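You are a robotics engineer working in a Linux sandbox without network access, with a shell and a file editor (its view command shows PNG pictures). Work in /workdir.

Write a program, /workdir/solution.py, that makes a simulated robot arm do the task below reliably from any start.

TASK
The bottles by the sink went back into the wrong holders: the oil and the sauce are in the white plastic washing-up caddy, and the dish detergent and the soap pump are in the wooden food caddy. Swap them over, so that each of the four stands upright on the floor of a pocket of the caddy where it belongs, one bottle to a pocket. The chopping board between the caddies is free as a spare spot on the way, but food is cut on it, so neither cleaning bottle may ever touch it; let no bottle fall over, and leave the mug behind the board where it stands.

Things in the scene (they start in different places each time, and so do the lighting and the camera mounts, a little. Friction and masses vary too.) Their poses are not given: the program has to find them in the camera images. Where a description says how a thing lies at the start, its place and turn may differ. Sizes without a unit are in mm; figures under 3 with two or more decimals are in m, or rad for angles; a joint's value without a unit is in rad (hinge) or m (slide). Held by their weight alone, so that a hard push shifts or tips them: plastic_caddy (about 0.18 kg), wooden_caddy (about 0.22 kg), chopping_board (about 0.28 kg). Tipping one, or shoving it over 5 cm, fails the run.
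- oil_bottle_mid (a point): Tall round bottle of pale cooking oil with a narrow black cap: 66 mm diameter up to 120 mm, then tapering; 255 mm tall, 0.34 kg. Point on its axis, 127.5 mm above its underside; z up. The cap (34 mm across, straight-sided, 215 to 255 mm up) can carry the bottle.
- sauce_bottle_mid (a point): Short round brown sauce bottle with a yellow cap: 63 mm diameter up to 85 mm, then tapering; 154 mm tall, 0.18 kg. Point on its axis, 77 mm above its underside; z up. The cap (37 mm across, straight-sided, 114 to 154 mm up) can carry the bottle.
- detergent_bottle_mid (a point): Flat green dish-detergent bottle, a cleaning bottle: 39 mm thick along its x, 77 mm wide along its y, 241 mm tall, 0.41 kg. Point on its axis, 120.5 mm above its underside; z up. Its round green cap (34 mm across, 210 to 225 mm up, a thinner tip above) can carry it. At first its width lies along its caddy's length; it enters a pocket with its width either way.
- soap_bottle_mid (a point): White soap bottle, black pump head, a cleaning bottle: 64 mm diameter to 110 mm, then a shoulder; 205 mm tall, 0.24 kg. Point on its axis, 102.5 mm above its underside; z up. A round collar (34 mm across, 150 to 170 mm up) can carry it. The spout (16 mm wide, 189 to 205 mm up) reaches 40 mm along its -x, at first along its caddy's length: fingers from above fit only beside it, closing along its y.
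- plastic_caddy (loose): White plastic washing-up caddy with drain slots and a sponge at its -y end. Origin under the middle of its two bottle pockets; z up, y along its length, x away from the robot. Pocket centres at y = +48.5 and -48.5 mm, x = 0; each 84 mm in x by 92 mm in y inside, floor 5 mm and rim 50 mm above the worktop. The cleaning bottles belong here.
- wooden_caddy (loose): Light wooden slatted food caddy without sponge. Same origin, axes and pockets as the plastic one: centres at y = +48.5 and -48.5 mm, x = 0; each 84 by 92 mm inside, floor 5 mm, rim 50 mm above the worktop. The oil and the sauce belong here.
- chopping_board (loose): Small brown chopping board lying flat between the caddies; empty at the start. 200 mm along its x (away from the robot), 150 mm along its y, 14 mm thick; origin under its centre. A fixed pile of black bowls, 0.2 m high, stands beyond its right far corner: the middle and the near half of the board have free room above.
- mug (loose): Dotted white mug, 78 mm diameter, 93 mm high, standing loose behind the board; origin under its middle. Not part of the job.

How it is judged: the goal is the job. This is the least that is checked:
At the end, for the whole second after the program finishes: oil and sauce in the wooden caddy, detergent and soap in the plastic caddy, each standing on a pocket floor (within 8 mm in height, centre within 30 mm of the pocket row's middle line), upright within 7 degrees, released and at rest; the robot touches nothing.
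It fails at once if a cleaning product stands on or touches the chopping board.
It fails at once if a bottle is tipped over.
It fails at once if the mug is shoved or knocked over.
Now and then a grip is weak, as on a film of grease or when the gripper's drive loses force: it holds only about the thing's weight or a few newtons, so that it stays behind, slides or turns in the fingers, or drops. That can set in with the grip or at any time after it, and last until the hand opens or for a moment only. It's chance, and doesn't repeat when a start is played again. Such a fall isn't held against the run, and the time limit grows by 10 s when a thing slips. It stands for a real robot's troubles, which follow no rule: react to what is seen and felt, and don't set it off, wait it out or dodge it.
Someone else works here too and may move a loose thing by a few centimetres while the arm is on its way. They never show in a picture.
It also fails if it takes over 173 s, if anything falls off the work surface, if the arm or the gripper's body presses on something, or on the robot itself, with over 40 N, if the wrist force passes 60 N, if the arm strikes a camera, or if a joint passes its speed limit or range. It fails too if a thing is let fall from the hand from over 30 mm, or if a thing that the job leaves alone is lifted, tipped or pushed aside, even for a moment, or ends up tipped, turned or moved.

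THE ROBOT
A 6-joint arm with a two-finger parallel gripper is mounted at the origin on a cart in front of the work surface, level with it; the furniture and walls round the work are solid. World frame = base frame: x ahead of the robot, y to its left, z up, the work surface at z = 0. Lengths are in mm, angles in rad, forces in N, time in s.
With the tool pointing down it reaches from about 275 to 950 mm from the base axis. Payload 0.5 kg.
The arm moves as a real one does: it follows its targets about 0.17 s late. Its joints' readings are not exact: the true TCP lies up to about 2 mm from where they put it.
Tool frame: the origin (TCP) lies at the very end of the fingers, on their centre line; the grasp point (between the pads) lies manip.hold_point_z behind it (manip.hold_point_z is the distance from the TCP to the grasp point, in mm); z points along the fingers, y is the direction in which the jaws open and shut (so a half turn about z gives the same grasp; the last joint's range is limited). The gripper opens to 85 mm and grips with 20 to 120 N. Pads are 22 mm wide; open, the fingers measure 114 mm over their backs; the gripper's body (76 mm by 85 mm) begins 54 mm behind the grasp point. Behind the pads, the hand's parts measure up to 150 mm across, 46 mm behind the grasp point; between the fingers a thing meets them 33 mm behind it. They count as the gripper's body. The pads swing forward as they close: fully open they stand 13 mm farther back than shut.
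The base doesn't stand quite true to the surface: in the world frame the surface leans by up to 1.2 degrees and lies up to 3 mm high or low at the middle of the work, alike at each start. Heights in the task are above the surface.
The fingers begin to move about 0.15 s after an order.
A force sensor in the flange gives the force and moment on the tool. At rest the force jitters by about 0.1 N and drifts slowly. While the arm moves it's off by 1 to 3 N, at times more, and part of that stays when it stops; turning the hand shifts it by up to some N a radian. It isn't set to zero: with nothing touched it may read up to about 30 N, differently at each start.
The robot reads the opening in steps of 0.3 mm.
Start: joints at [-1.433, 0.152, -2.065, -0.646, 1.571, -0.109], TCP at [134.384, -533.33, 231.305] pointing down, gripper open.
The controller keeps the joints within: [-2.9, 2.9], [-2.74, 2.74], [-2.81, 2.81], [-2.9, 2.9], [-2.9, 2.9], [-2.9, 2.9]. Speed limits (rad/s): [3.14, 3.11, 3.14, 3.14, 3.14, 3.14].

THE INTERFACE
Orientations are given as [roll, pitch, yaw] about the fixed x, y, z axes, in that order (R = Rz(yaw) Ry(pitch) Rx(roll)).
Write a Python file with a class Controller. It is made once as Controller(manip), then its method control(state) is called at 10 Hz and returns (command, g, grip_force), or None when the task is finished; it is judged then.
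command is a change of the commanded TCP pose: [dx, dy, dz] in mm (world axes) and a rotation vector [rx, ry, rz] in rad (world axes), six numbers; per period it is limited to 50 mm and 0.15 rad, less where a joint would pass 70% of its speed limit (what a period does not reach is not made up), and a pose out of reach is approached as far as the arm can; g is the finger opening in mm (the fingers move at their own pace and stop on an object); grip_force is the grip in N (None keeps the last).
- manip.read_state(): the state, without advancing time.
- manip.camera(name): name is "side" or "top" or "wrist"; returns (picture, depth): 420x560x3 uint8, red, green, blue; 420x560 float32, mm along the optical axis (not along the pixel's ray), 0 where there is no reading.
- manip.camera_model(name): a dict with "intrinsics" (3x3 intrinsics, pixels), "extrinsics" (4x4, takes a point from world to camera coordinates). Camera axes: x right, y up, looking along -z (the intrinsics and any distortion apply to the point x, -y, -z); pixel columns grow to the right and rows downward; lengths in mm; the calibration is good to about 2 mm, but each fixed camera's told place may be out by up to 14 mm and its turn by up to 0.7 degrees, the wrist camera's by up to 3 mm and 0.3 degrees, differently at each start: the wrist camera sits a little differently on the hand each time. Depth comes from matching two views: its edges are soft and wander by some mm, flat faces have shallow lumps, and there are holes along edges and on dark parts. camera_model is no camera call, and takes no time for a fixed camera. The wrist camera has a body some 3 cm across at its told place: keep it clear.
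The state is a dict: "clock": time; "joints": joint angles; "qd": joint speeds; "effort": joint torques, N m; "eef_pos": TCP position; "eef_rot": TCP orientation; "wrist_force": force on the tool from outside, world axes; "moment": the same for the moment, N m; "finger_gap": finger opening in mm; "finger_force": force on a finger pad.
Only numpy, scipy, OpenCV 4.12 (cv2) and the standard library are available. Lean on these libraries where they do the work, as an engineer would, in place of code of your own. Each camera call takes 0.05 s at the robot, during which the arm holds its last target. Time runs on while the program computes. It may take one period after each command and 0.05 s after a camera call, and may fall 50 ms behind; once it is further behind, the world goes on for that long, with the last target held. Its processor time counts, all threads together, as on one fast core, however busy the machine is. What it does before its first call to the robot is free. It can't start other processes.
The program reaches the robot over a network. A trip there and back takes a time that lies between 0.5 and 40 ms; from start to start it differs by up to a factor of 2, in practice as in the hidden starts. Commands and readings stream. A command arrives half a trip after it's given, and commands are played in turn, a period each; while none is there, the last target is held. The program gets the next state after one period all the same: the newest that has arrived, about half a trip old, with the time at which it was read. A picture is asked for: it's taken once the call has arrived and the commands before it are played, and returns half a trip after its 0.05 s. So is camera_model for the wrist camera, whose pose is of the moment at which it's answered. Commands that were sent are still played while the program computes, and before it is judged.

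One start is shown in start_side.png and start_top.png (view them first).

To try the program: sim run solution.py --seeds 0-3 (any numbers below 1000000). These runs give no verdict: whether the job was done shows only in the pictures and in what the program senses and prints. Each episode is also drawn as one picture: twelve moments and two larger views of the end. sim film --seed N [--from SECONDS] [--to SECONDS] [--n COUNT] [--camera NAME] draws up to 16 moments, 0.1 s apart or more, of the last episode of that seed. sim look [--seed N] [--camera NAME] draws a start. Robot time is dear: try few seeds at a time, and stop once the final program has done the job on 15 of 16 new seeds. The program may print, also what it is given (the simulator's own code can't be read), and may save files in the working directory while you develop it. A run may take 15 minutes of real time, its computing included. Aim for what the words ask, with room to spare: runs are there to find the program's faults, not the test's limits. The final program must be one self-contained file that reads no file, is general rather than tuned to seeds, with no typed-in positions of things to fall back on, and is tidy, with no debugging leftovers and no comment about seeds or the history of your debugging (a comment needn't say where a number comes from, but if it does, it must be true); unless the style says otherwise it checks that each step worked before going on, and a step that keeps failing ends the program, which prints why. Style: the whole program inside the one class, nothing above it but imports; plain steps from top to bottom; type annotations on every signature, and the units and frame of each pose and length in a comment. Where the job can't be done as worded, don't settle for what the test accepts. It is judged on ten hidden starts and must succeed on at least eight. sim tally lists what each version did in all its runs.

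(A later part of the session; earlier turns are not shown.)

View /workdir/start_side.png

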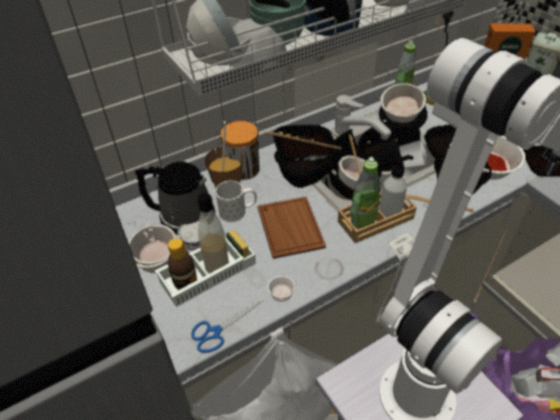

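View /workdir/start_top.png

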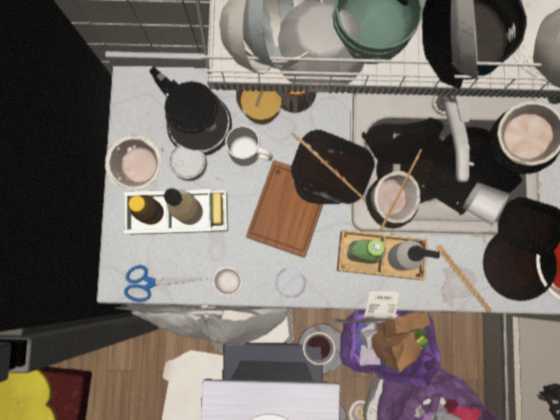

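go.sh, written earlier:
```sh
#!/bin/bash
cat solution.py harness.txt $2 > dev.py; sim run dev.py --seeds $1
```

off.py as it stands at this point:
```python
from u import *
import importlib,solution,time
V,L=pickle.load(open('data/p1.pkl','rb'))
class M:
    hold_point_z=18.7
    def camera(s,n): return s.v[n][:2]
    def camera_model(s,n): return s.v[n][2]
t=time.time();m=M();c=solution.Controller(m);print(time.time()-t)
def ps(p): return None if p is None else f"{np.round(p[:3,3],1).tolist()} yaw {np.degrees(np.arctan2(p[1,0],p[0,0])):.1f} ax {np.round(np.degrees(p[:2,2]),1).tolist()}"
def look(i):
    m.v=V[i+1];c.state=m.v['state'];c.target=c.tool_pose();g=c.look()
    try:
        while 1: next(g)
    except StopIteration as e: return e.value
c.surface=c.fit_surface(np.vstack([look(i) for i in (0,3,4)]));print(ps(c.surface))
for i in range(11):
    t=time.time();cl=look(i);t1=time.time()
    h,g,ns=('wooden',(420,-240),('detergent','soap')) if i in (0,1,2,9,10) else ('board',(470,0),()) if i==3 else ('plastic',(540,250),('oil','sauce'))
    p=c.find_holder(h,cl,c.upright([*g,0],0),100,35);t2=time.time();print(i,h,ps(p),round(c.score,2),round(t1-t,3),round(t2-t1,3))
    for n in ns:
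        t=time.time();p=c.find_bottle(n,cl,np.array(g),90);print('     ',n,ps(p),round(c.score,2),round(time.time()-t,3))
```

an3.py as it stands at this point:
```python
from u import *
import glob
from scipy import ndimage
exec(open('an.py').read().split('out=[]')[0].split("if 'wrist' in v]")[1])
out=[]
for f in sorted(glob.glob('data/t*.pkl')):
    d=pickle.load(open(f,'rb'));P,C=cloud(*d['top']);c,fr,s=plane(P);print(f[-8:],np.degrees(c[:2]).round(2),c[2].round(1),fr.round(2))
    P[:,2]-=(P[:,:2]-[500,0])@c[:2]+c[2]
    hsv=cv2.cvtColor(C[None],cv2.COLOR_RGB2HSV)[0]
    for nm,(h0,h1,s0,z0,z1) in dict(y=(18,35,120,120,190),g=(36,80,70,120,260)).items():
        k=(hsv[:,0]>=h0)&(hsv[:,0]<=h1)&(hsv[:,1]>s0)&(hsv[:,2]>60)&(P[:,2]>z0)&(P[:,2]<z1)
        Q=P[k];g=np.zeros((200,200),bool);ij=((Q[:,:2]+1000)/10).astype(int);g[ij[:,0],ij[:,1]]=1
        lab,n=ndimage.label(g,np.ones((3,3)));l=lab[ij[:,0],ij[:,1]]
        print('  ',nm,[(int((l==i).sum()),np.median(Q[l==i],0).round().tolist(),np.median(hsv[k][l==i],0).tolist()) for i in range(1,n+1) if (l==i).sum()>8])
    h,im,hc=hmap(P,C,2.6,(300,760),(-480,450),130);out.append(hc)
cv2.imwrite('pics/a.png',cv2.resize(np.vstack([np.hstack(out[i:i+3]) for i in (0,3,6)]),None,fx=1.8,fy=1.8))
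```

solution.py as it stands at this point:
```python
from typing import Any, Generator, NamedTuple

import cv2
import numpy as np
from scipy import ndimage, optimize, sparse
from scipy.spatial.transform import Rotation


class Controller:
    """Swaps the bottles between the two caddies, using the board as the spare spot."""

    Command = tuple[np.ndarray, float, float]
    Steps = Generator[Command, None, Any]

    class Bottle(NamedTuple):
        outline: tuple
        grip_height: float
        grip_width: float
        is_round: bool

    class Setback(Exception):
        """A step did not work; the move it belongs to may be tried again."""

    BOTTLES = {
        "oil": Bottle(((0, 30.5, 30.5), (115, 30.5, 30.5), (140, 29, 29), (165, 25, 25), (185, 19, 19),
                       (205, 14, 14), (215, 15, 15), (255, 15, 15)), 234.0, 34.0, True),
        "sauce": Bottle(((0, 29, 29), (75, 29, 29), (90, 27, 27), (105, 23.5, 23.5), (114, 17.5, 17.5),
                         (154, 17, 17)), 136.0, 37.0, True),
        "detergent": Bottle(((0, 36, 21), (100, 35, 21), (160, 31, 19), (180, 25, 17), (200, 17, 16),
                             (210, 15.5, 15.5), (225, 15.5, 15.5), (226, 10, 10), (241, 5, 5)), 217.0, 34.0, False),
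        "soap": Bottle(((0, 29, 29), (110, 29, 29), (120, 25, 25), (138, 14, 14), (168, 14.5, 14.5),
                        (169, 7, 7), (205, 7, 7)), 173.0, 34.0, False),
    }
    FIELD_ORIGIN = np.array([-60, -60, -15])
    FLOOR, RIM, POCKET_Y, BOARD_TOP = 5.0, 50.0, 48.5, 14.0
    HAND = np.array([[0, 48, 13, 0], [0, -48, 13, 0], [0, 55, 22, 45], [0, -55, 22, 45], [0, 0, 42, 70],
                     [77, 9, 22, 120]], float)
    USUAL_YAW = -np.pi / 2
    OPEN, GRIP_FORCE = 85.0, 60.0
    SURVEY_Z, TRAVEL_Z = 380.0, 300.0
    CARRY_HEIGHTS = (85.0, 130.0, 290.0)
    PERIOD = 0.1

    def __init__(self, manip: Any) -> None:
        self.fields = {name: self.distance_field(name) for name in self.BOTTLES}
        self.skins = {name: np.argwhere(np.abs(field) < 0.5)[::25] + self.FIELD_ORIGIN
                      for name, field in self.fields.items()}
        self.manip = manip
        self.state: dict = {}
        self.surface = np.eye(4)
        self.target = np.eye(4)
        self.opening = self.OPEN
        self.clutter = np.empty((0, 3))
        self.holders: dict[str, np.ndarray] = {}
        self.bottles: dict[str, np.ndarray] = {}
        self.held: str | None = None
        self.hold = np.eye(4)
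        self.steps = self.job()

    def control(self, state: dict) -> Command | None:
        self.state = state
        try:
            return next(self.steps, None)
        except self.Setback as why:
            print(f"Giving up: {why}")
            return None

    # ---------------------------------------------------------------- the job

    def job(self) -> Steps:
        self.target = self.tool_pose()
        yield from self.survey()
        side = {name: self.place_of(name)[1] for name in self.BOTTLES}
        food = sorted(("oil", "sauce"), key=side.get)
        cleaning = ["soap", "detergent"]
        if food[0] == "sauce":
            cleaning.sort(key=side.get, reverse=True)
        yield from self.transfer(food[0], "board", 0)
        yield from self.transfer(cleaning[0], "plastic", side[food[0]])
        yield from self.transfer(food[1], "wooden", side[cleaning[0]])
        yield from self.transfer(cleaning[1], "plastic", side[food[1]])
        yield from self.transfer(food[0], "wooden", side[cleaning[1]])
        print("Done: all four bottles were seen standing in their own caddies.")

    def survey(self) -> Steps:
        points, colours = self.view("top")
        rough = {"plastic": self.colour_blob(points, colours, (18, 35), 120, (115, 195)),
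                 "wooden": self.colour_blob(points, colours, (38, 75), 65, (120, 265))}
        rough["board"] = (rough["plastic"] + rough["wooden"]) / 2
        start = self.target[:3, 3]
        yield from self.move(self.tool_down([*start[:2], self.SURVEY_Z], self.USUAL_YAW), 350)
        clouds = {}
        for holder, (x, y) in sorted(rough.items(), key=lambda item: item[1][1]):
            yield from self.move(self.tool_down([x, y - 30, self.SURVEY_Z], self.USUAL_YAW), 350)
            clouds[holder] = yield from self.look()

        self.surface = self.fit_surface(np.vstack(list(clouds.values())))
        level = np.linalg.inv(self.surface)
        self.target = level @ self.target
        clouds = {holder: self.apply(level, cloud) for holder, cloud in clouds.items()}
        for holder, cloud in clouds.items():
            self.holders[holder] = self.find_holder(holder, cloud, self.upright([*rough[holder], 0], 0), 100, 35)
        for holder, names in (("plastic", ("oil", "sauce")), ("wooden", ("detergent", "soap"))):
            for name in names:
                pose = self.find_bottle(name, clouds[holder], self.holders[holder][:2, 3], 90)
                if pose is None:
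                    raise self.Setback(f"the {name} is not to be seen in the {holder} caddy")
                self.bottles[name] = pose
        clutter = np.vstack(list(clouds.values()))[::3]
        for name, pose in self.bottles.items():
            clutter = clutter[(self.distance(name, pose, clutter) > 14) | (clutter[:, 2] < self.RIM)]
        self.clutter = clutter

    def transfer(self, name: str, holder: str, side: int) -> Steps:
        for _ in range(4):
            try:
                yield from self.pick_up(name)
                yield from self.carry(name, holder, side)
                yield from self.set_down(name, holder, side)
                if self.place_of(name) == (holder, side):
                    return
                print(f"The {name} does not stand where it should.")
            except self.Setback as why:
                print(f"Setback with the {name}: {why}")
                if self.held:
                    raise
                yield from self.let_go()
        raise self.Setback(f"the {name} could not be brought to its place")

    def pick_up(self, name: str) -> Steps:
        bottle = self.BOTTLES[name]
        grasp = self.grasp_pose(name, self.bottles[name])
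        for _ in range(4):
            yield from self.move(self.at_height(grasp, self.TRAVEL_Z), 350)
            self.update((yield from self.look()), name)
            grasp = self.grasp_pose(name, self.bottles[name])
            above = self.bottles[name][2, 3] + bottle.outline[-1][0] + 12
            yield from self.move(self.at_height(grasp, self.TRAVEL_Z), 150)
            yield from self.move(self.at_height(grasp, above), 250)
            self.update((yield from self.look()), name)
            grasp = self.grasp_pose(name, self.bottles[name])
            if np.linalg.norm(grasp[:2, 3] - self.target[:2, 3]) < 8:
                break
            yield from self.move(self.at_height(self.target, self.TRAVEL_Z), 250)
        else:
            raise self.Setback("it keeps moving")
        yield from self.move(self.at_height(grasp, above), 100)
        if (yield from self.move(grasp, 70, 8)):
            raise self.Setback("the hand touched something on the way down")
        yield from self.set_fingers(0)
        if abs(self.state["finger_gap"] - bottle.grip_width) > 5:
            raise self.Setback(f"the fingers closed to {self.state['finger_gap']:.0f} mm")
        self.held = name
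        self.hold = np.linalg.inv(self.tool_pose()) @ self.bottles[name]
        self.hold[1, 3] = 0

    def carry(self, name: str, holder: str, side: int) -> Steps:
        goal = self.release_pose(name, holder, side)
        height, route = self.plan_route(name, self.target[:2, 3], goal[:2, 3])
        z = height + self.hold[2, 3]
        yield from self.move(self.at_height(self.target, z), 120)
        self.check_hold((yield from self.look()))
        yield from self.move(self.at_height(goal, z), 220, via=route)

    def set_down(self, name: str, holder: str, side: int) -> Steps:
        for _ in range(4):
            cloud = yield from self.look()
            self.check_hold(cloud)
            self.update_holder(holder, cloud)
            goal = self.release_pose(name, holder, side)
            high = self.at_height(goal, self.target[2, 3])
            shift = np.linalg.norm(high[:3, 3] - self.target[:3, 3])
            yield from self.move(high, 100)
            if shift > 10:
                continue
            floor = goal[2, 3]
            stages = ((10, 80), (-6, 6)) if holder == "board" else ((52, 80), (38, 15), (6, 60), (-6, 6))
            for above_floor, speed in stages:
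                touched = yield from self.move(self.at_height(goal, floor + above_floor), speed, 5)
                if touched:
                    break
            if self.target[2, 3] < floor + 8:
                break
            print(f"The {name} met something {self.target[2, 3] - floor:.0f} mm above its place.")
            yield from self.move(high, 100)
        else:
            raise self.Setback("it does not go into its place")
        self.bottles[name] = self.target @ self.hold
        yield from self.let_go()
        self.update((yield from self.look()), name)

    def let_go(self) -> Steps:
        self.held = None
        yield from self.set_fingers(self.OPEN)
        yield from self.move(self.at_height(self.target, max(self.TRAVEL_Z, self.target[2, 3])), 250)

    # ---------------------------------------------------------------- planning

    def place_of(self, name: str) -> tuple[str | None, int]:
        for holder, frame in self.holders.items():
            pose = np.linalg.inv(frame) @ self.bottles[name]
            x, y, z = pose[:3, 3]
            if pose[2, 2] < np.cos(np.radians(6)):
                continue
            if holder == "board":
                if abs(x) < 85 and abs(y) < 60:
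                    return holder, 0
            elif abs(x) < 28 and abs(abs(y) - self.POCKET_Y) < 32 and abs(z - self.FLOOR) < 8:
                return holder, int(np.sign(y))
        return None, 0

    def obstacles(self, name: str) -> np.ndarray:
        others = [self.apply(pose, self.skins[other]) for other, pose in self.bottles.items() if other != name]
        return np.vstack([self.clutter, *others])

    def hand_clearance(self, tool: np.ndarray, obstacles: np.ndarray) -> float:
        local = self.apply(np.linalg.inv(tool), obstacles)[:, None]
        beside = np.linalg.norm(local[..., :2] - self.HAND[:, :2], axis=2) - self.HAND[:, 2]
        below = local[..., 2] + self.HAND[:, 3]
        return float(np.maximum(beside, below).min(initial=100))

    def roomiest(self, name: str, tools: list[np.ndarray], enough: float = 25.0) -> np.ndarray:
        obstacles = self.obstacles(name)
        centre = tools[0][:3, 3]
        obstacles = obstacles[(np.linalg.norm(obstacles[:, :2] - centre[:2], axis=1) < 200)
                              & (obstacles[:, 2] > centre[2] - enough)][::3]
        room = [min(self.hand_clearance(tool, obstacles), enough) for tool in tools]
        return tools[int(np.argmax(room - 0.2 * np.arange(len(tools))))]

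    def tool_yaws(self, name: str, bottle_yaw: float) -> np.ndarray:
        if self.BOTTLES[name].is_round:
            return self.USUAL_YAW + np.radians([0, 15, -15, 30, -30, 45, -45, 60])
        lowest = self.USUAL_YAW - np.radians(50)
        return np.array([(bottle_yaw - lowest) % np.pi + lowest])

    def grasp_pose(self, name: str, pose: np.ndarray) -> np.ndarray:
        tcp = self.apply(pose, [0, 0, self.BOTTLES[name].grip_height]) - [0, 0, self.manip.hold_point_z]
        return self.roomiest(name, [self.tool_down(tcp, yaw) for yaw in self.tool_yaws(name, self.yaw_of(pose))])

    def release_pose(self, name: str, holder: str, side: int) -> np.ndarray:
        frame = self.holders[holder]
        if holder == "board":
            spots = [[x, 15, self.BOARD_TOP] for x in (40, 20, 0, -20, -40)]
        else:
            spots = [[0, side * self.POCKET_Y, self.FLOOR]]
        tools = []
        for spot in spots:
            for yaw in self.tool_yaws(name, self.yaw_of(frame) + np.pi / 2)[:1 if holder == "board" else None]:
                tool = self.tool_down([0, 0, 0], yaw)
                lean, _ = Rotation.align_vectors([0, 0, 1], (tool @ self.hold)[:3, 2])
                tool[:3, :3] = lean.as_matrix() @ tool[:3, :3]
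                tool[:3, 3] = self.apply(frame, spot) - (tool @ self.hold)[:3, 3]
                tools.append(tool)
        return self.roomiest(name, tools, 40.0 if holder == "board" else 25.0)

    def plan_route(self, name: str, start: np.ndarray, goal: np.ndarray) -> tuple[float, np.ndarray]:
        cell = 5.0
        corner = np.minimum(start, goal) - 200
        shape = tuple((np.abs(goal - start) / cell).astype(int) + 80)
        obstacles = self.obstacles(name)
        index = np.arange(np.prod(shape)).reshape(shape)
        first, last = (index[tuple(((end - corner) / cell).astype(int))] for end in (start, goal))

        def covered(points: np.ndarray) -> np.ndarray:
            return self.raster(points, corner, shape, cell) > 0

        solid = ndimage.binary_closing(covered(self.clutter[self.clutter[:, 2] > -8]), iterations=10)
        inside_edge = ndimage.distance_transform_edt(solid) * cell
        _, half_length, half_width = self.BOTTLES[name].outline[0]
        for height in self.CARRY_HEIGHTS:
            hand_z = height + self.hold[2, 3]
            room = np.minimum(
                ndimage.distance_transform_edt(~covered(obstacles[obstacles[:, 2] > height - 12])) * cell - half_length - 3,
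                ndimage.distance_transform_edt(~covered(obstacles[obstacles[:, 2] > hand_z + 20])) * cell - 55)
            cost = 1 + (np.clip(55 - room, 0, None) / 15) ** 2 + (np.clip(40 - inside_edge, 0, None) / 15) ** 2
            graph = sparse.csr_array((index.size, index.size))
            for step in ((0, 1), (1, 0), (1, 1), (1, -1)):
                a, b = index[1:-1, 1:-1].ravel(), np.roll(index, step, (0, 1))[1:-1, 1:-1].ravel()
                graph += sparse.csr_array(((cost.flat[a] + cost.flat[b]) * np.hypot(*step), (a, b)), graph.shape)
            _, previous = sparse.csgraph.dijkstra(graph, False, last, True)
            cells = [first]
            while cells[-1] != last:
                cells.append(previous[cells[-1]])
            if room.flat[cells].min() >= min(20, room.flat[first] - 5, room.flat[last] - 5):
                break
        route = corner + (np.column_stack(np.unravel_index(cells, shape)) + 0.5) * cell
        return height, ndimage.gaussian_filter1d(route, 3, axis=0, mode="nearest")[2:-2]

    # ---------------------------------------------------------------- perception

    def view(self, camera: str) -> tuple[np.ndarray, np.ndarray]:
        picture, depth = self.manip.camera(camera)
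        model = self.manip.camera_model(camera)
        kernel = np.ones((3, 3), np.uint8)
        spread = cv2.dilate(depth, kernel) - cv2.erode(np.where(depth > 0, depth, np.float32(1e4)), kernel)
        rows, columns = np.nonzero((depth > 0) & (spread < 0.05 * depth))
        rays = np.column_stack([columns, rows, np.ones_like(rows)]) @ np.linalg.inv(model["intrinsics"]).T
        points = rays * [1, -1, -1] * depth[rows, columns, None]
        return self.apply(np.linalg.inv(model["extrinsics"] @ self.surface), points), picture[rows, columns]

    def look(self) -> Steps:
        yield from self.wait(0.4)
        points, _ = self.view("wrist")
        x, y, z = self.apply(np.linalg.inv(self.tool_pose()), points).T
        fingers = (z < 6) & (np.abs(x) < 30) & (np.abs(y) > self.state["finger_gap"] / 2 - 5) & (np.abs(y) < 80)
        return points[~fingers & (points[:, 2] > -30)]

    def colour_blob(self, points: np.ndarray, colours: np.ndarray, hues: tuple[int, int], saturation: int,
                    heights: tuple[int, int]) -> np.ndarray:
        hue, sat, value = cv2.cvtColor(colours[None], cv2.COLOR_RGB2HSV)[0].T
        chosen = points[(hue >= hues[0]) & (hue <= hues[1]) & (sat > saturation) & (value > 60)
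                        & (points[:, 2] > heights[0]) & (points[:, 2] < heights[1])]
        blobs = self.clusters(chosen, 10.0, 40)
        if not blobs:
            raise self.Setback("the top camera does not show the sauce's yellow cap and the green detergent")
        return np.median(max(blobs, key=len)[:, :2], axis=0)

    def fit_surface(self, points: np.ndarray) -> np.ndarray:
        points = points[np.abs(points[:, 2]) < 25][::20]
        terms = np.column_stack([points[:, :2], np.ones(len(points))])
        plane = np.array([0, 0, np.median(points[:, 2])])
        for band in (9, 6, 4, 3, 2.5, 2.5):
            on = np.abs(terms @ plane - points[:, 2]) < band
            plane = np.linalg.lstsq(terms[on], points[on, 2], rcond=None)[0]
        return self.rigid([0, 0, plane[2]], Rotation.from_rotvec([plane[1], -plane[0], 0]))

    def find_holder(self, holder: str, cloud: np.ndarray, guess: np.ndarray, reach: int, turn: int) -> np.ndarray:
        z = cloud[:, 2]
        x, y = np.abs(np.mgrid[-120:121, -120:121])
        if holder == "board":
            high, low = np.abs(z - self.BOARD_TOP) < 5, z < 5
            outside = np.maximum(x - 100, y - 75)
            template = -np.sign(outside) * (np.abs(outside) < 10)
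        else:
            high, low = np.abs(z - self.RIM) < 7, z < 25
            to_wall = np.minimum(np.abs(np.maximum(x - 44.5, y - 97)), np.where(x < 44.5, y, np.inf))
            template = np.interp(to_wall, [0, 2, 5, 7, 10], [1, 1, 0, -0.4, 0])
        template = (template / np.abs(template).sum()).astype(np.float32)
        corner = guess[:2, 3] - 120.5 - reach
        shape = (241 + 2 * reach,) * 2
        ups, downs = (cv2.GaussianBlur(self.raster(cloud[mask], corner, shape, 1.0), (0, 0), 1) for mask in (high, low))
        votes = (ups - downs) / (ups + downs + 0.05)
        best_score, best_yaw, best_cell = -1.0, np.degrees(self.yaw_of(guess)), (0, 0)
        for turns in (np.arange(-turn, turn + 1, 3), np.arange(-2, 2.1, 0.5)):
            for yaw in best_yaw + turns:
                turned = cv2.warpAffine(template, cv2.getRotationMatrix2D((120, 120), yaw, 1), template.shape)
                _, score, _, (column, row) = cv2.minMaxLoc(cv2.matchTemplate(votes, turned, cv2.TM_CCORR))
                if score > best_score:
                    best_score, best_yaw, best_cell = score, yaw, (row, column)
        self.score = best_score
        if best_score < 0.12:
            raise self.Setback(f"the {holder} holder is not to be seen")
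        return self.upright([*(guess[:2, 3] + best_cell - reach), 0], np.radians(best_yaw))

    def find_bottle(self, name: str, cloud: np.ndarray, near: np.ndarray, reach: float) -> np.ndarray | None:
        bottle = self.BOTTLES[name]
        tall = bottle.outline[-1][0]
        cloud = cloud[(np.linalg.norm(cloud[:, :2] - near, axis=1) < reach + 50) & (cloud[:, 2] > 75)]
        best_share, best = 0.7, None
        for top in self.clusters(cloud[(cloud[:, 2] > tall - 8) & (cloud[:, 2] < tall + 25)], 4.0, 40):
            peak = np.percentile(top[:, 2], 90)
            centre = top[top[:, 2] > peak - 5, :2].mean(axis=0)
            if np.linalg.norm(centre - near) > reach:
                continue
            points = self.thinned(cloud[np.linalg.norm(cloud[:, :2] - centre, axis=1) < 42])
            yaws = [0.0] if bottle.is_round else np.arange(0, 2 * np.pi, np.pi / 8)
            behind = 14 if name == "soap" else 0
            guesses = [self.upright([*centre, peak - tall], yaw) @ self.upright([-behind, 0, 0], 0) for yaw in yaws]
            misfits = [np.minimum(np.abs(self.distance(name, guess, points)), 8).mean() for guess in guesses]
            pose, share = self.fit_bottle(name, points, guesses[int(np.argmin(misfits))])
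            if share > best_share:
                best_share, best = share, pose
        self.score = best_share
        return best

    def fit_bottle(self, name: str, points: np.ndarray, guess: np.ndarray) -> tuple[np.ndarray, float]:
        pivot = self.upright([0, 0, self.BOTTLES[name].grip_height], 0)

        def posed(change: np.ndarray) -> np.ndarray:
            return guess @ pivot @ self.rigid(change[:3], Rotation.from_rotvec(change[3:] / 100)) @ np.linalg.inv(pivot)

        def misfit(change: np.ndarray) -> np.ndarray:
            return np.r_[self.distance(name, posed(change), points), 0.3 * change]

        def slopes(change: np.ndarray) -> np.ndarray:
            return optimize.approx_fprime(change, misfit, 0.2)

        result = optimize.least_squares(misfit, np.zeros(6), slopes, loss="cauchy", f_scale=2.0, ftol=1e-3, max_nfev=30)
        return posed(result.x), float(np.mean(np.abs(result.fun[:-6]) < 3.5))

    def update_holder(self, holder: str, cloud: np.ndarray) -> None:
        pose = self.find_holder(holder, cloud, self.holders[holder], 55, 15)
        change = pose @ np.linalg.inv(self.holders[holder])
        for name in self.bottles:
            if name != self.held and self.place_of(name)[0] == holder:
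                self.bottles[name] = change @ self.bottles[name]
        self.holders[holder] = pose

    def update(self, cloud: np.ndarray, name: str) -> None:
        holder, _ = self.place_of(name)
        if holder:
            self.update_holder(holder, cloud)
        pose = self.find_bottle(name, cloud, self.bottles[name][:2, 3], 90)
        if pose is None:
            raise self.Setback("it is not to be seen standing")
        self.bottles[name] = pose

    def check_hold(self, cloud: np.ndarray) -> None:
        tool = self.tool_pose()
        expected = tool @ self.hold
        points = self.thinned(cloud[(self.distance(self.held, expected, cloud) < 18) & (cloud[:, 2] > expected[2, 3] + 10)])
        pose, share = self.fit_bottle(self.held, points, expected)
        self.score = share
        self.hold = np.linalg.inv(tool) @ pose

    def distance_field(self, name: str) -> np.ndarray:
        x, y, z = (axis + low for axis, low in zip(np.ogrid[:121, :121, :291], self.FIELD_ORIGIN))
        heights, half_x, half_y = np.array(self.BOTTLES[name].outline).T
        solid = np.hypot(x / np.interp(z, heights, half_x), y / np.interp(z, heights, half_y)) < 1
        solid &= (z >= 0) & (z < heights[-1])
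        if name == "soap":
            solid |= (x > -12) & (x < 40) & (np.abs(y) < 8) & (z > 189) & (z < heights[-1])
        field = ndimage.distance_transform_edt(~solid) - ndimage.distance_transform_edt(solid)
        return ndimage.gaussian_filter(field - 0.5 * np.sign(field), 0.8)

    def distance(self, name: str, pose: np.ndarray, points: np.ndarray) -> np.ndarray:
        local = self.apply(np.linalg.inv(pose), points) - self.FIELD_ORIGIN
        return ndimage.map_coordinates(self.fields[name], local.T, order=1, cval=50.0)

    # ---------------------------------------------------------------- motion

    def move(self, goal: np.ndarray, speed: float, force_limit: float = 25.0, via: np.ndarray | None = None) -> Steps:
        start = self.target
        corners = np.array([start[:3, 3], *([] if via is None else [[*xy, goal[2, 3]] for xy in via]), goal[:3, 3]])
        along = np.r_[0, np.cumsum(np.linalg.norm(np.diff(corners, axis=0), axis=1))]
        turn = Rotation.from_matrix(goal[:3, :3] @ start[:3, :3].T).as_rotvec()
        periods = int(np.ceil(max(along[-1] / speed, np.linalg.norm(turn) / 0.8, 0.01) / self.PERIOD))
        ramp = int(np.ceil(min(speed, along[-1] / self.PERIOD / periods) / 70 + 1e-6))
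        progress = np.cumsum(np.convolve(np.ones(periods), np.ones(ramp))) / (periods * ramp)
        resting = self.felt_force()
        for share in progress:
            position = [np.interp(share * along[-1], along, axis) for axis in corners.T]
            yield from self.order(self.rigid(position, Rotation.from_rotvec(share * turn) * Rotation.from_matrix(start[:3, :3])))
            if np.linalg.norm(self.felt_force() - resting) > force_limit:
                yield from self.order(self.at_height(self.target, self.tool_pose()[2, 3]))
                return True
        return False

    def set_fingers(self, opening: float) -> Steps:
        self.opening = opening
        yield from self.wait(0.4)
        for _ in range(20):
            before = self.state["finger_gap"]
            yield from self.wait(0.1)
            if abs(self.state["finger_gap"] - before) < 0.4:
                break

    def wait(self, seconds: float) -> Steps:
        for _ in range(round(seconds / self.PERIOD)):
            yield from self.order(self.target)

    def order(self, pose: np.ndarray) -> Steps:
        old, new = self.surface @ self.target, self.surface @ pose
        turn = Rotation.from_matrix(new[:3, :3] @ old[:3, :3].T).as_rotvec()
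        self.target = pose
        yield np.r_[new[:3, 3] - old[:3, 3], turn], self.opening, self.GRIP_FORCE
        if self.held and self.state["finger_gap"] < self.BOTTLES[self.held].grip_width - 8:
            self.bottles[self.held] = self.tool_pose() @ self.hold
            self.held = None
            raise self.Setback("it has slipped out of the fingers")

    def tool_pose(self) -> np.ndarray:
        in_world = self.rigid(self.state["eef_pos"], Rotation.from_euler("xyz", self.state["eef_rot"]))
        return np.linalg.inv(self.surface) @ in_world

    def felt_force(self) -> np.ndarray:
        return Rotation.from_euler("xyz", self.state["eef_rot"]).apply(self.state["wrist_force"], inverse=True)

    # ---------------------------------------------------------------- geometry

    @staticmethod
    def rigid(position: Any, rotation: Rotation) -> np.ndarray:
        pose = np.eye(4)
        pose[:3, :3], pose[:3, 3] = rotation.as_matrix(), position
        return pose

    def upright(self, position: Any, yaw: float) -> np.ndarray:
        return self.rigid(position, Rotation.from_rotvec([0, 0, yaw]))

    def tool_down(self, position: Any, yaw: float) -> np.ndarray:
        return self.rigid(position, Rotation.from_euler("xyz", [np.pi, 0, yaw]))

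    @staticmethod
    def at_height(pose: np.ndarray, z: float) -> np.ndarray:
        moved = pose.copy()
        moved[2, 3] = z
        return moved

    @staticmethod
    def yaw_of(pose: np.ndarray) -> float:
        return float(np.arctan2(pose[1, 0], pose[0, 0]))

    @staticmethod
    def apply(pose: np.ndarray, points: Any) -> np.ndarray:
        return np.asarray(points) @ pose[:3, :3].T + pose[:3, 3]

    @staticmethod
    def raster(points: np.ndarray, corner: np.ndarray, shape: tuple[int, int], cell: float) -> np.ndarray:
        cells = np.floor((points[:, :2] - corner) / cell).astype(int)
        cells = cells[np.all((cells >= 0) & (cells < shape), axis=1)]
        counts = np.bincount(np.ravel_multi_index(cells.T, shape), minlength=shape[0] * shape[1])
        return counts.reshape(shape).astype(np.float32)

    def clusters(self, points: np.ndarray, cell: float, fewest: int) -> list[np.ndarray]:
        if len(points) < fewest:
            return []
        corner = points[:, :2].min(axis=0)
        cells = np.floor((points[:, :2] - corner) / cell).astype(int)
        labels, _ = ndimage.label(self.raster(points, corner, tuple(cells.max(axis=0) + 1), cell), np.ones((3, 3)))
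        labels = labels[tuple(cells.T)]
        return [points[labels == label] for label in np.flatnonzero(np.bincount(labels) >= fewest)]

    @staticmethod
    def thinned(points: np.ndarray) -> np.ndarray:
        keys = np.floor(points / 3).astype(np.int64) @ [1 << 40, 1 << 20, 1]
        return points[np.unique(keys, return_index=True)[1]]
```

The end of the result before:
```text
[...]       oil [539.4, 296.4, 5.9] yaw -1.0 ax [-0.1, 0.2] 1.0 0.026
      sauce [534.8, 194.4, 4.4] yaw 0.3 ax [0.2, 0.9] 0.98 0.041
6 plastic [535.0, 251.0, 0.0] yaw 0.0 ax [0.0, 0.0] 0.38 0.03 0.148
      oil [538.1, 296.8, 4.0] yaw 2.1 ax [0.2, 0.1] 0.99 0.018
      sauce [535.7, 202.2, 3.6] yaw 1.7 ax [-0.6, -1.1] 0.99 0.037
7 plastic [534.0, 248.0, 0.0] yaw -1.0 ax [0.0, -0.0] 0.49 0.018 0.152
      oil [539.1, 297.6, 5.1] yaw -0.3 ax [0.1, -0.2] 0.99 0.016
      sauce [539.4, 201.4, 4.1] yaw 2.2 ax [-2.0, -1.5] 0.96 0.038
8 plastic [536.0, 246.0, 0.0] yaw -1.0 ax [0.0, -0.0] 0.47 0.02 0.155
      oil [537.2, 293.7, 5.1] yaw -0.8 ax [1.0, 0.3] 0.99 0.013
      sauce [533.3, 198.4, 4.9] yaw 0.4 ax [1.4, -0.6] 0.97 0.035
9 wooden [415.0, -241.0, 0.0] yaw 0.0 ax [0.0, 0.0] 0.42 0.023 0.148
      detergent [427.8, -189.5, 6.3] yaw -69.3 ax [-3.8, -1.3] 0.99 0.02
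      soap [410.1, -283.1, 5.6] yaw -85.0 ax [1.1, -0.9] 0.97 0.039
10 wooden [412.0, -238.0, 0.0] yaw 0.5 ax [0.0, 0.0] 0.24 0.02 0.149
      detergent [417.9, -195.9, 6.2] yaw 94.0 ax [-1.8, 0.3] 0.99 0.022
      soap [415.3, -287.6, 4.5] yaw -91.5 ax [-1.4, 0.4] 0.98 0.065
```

```bash
cd /workdir; cat > off2.py <<'E'
exec(open('off.py').read().split('for i in range(11)')[0])
tiles=[]
zs=[60,80,100,120,140,160,175,190,200,215]
ims=[np.zeros((360,360,3),np.uint8) for z in zs]
for j,i in enumerate((0,1,2,9,10)):
    cl=look(i);p=c.find_holder('wooden',cl,c.upright([420,-240,0],0),100,35)
    q=c.apply(np.linalg.inv(p),cl)-[0,43,5]
    for im,z in zip(ims,zs):
        k=(abs(q[:,2]-z)<4)&(abs(q[:,:2]).max(1)<44)
        im[(180-q[k,0]*4).astype(int),(180-q[k,1]*4).astype(int)]=[(0,0,255),(0,255,255),(0,255,0),(255,128,0),(255,255,255)][j]
for im,z in zip(ims,zs):
    im[20::40,::4]=90;im[::4,20::40]=90;cv2.putText(im,str(z),(0,15),0,.5,(255,255,255))
cv2.imwrite('pics/a.png',np.vstack([np.hstack(ims[:5]),np.hstack(ims[5:])]))
E
python3 off2.py
```

View /workdir/pics/a.png

```text
3.1430232524871826
[0.0, 0.0, 10.3] yaw -0.0 ax [0.5, 0.0]
```

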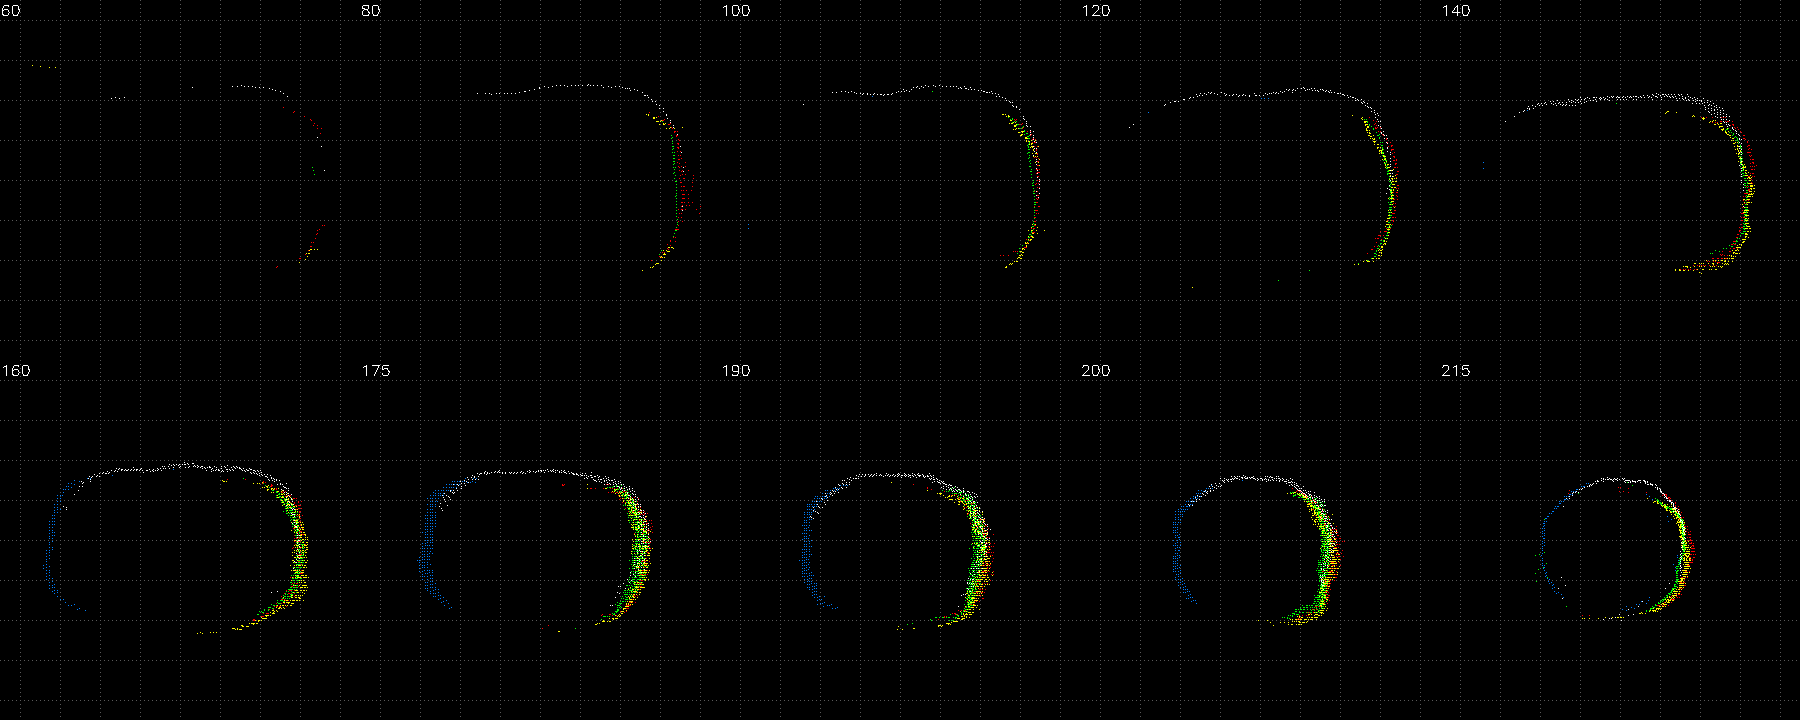

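```bash
cd /workdir; cat > off3.py <<'E'
exec(open('off.py').read().split('for i in range(11)')[0])
from scipy.optimize import least_squares
B={'oil':((540,297),(4,5,6,7,8),[75,120,140,165,185,205,215,250]),'sauce':((535,197),(4,5,6,7,8),[60,85,97,106,114,150]),'detergent':((414,-194),(0,1,2,9,10),[75,130,160,180,200,210,222]),'soap':((414,-285),(0,1,2,9,10),[60,110,120,138,150,165])}
for n,(g,vs,ks) in B.items():
    D=[];ks=np.array(ks);x0=[]
    for i in vs:
        cl=look(i);p=c.find_bottle(n,cl,np.array(g),60)
        if p is None: continue
        top=c.apply(p,[0,0,c.BOTTLES[n].grip_height])
        q=cl-[top[0],top[1],p[2,3]];q=q[(np.linalg.norm(q[:,:2],axis=1)<42)&(q[:,2]>ks[0])&(q[:,2]<ks[-1])]
        D.append(c.thinned(q))
    o=np.array(c.BOTTLES[n].outline);K=len(ks)
    def res(v):
        out=[]
        for j,q in enumerate(D):
            y,x=(q[:,:2]-v[2*K+1+2*j:2*K+3+2*j]).T;z=q[:,2]
            a=np.interp(z,ks,v[:K]);b=np.interp(z,ks,v[K:2*K]) if n=='detergent' else a
            e=np.interp(z,[200,210],[v[2*K],2]) if n=='detergent' else 2
            rho=(abs(x/a)**e+abs(y/b)**e)**(1/e);out.append((rho-1)*np.hypot(x,y)/rho)
        return np.r_[np.concatenate(out),v[2*K+1:]*4]
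    v=np.r_[np.interp(ks,o[:,0],o[:,1]),np.interp(ks,o[:,0],o[:,2]),3.5,np.zeros(2*len(D))]
    r=least_squares(res,v,loss='cauchy',f_scale=1.5);v=r.x
    print(n,list(zip(ks.tolist(),v[:K].round(1).tolist(),v[K:2*K].round(1).tolist())),v[2*K].round(1),v[2*K+1:].round(1),np.median(abs(r.fun)))
E
python3 off3.py
```

```text
3.144388198852539
[0.0, 0.0, 10.3] yaw -0.0 ax [0.5, 0.0]
oil [(75, 31.7, -1519.8), (120, 31.8, 894.3), (140, 29.5, 332.8), (165, 26.0, 398.9), (185, 20.1, 252.1), (205, 15.0, 124.7), (215, 15.5, 295.7), (250, 16.2, -446.4)] 321.1 [ 0.   1.1  0.2  1.   0.   1.  -0.8  1.2 -1.1  0.8] 0.44960997290056787
sauce [(60, 31.6, -14.6), (85, 29.9, 64.1), (97, 27.6, 2.3), (106, 23.9, 73.5), (114, 19.8, -21.4), (150, 17.4, 12.8)] -0.0 [-0.3  1.5  0.1  1.4  0.3 -1.  -0.4 -0.1 -0.7 -1.6] 0.5549430667185896
detergent [(75, 35.1, 24.4), (130, 32.1, 22.2), (160, 30.0, 18.6), (180, 23.4, 17.5), (200, 16.6, 15.9), (210, 16.5, 16.7), (222, 16.3, 15.3)] 3.0 [ 1.5  1.2  0.9  1.   0.2  0.2 -0.3 -0.3  0.2 -0.4] 0.5258845337694051
soap [(60, 31.5, 13.0), (110, 30.8, 25.7), (120, 25.6, -4.3), (138, 16.4, 29.6), (150, 16.4, -22.7), (165, 15.2, 33.1)] 8.6 [-0.4  1.9  0.6  0.5  0.6  0.1 -1.3 -1.1 -0.1  1.4] 0.6449170220708713
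```

```bash
cd /workdir; python3 - <<'E'
s=open('solution.py').read()
a=s.index('    BOTTLES = {');b=s.index('    FIELD_ORIGIN')
s=s[:a]+'''    BOTTLES = {
        "oil": Bottle(((0, 32, 32), (120, 32, 32), (140, 29.5, 29.5), (165, 26, 26), (185, 20, 20),
                       (205, 15, 15), (215, 16, 16), (255, 16, 16)), 234.0, 34.0, True),
        "sauce": Bottle(((0, 31, 31), (85, 30, 30), (97, 27.5, 27.5), (106, 24, 24), (114, 18.5, 18.5),
                         (154, 17.5, 17.5)), 136.0, 37.0, True),
        "detergent": Bottle(((0, 36, 22), (75, 35, 22), (130, 32.5, 21), (160, 30, 18.5), (180, 23.5, 17.5),
                             (200, 16.5, 16), (225, 16, 16), (226, 10, 10), (241, 5.5, 5.5)), 217.0, 34.0, False),
        "soap": Bottle(((0, 31, 31), (110, 31, 31), (120, 26, 26), (138, 16, 16), (169, 15.5, 15.5),
                        (170, 7, 7), (205, 7, 7)), 173.0, 34.0, False),
    }
'''+s[b:]
s=s.replace('''        solid = np.hypot(x / np.interp(z, heights, half_x), y / np.interp(z, heights, half_y)) < 1
''','''        power = np.interp(z, [195, 210], [3.4, 2]) if name == "detergent" else 2
        solid = np.abs(x / np.interp(z, heights, half_x)) ** power + np.abs(y / np.interp(z, heights, half_y)) ** power < 1
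''')
open('solution.py','w').write(s)
E
python3 off.py
```

```text
3.039820671081543
[0.0, 0.0, 10.3] yaw -0.0 ax [0.5, 0.0]
0 wooden [415.0, -236.0, 0.0] yaw 0.0 ax [0.0, 0.0] 0.38 0.017 0.146
      detergent [415.4, -193.4, 5.5] yaw 88.6 ax [-0.9, -0.2] 0.99 0.017
      soap [412.0, -285.4, 5.4] yaw -93.0 ax [0.4, 0.3] 0.95 0.051
1 wooden [415.0, -237.0, 0.0] yaw 0.0 ax [0.0, 0.0] 0.45 0.016 0.154
      detergent [411.3, -194.0, 4.9] yaw -86.9 ax [-0.2, -0.2] 0.99 0.036
      soap [412.7, -286.8, 5.1] yaw -89.3 ax [-0.5, 0.6] 0.96 0.06
2 wooden [414.0, -237.0, 0.0] yaw 0.5 ax [0.0, 0.0] 0.34 0.029 0.165
      detergent [410.8, -193.8, 5.6] yaw 92.9 ax [-0.0, 0.1] 0.99 0.016
      soap [412.1, -281.9, 5.3] yaw -100.4 ax [-0.3, -0.8] 0.99 0.05
3 board [467.0, -22.0, 0.0] yaw 4.5 ax [0.0, 0.0] 0.86 0.018 0.159
4 plastic [537.0, 250.0, 0.0] yaw -1.0 ax [0.0, -0.0] 0.52 0.018 0.15
      oil [539.6, 299.0, 4.3] yaw 1.0 ax [0.0, -0.1] 1.0 0.021
      sauce [534.1, 200.3, 4.5] yaw -0.7 ax [0.7, -0.8] 0.98 0.054
5 plastic [536.0, 249.0, 0.0] yaw -1.0 ax [0.0, -0.0] 0.51 0.029 0.153
      oil [539.5, 298.2, 5.0] yaw 0.1 ax [-0.1, -0.1] 1.0 0.033
      sauce [535.0, 198.3, 4.0] yaw -0.8 ax [0.1, -0.5] 0.98 0.061
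6 plastic [535.0, 251.0, 0.0] yaw 0.0 ax [0.0, 0.0] 0.38 0.023 0.162
      oil [538.0, 298.3, 3.8] yaw 0.4 ax [0.3, -0.0] 0.99 0.019
      sauce [535.4, 198.6, 3.2] yaw -1.1 ax [-0.4, 0.2] 1.0 0.049
7 plastic [534.0, 248.0, 0.0] yaw -1.0 ax [0.0, -0.0] 0.49 0.02 0.163
      oil [538.1, 298.7, 4.8] yaw -0.1 ax [0.2, -0.3] 0.99 0.022
      sauce [535.6, 199.1, 3.6] yaw 1.4 ax [-0.6, -0.7] 0.98 0.043
8 plastic [536.0, 246.0, 0.0] yaw -1.0 ax [0.0, -0.0] 0.47 0.026 0.146
      oil [536.9, 296.6, 4.6] yaw 0.2 ax [1.1, -0.4] 1.0 0.014
      sauce [533.4, 194.6, 4.6] yaw 0.4 ax [1.4, 0.7] 0.98 0.041
9 wooden [415.0, -241.0, 0.0] yaw 0.0 ax [0.0, 0.0] 0.42 0.014 0.138
      detergent [413.1, -195.0, 5.6] yaw 88.2 ax [-0.0, 0.0] 1.0 0.012
      soap [410.0, -286.6, 5.0] yaw -84.9 ax [1.1, -0.0] 0.99 0.041
10 wooden [412.0, -238.0, 0.0] yaw 0.5 ax [0.0, 0.0] 0.24 0.021 0.15
      detergent [414.2, -194.9, 5.5] yaw 93.0 ax [-1.0, 0.1] 1.0 0.021
      soap [412.0, -284.3, 4.9] yaw -90.9 ax [-0.6, -0.4] 0.99 0.06
```

```bash
cd /workdir; time ./go.sh 0-0; cat $(ls -t data/r*.txt | head -1)
```

```text
seed 0: stopped at 23.94 s: the force at the wrist passed 60 N (23.94 s, 1.27 s of it while the program computed)
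  peaks (forces smoothed over 0.04 s; joint_speed as a share of its limit): {'wrist_N': 60.89, 'joint_speed': 0.26}
  printed:
    LOG /workdir/data/r217726040
    The sauce met something 75 mm above its place.
seed 0 drawn, picture: /workdir/pics/film_13_0.png
1 run
   6.1 v3   holder wooden [414.9, -237.7, 0.0] yaw 0.0 ax [0.0, 0.0] sc 0.40 d 62.0
   6.1 v3   holder board [466.8, -21.8, 0.0] yaw 4.5 ax [0.0, 0.0] sc 0.86 d 32.3
   6.1 v3   holder plastic [537.7, 250.0, 0.0] yaw -1.0 ax [0.0, -0.0] sc 0.48 d 58.3
   6.1 v3   bottle oil [540.1, 298.5, 4.8] yaw -0.1 ax [-0.1, 0.1] sc 1.00
   6.1 v3   bottle sauce [535.6, 197.3, 4.3] yaw -0.7 ax [0.1, 0.8] sc 1.00
   6.1 v3   bottle detergent [412.8, -192.0, 5.6] yaw 91.3 ax [-0.3, -0.4] sc 0.99
   6.1 v3   bottle soap [412.6, -283.5, 5.9] yaw -91.9 ax [0.0, -0.1] sc 0.97
   6.1 v3 TRANSFER ('sauce', 'board', 0)
   6.1 v3     tool [535.9, 199.1, 121.6] yaw -75.0 ax [-0.0, -0.0] room 11
   7.8 v4   holder plastic [535.7, 249.0, 0.0] yaw -0.5 ax [0.0, -0.0] sc 0.52 d 2.2
   7.8 v4   bottle sauce [534.2, 197.4, 3.2] yaw 0.3 ax [0.4, 0.0] sc 0.98
   7.8 v4     tool [535.2, 197.5, 120.5] yaw -75.0 ax [-0.0, -0.0] room 16
   9.5 v5   holder plastic [536.7, 248.0, 0.0] yaw -0.5 ax [0.0, -0.0] sc 0.50 d 1.4
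   9.5 v5   bottle sauce [538.2, 296.3, 46.7] yaw 0.7 ax [0.7, -1.2] sc 1.00
   9.5 v5     tool [539.9, 293.4, 163.9] yaw -90.0 ax [-0.0, -0.0] room -25
  11.7 v6   bottle sauce [538.6, 297.0, 78.9] yaw -2.5 ax [0.3, 2.3] sc 0.81
  11.7 v6     tool [539.2, 302.4, 196.1] yaw -90.0 ax [-0.0, -0.0] room 7
  13.0 v7   bottle sauce [538.4, 296.3, 78.7] yaw 1.1 ax [0.2, 2.1] sc 0.81
  13.0 v7     tool [538.8, 301.2, 195.9] yaw -90.0 ax [-0.0, -0.0] room 7
  14.7 v7     tool [484.9, -4.5, 132.6] yaw -90.0 ax [0.3, 2.0] room -10
  14.7 v7   route sauce h 290.0 [[525, 291], [477, 257], [428, 223], [398, 173], [398, 123], [428, 77], [472, 43]]
  17.0 v8   hold sauce [5.0, 0.0, 118.5] yaw -91.0 ax [-2.0, -0.3] -> [5.1, 1.0, 118.9] yaw -93.5 ax [-1.9, -0.1] sc 0.94 gap 36.1
  19.7 v9   hold sauce [5.1, 1.0, 118.9] yaw -93.5 ax [-1.9, -0.1] -> [5.4, 0.4, 119.7] yaw -92.8 ax [-2.0, 0.2] sc 0.94 gap 36.1
  19.7 v9   holder board [467.8, -21.8, 0.0] yaw 4.5 ax [0.0, 0.0] sc 0.69 d 1.0
  19.7 v9     tool [467.5, -5.6, 133.8] yaw -90.0 ax [-0.2, 2.0] room -8
  20.6 v10   hold sauce [5.4, 0.4, 119.7] yaw -92.8 ax [-2.0, 0.2] -> [5.4, 1.2, 118.7] yaw -92.5 ax [-2.1, -0.0] sc 0.93 gap 36.1
  20.6 v10   holder board [465.8, -21.8, 0.0] yaw 4.5 ax [0.0, 0.0] sc 0.71 d 2.0
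  20.6 v10     tool [465.8, -5.8, 132.8] yaw -90.0 ax [0.0, 2.1] room -10

real	0m41.175s
user	0m0.032s
sys	0m0.011s
```

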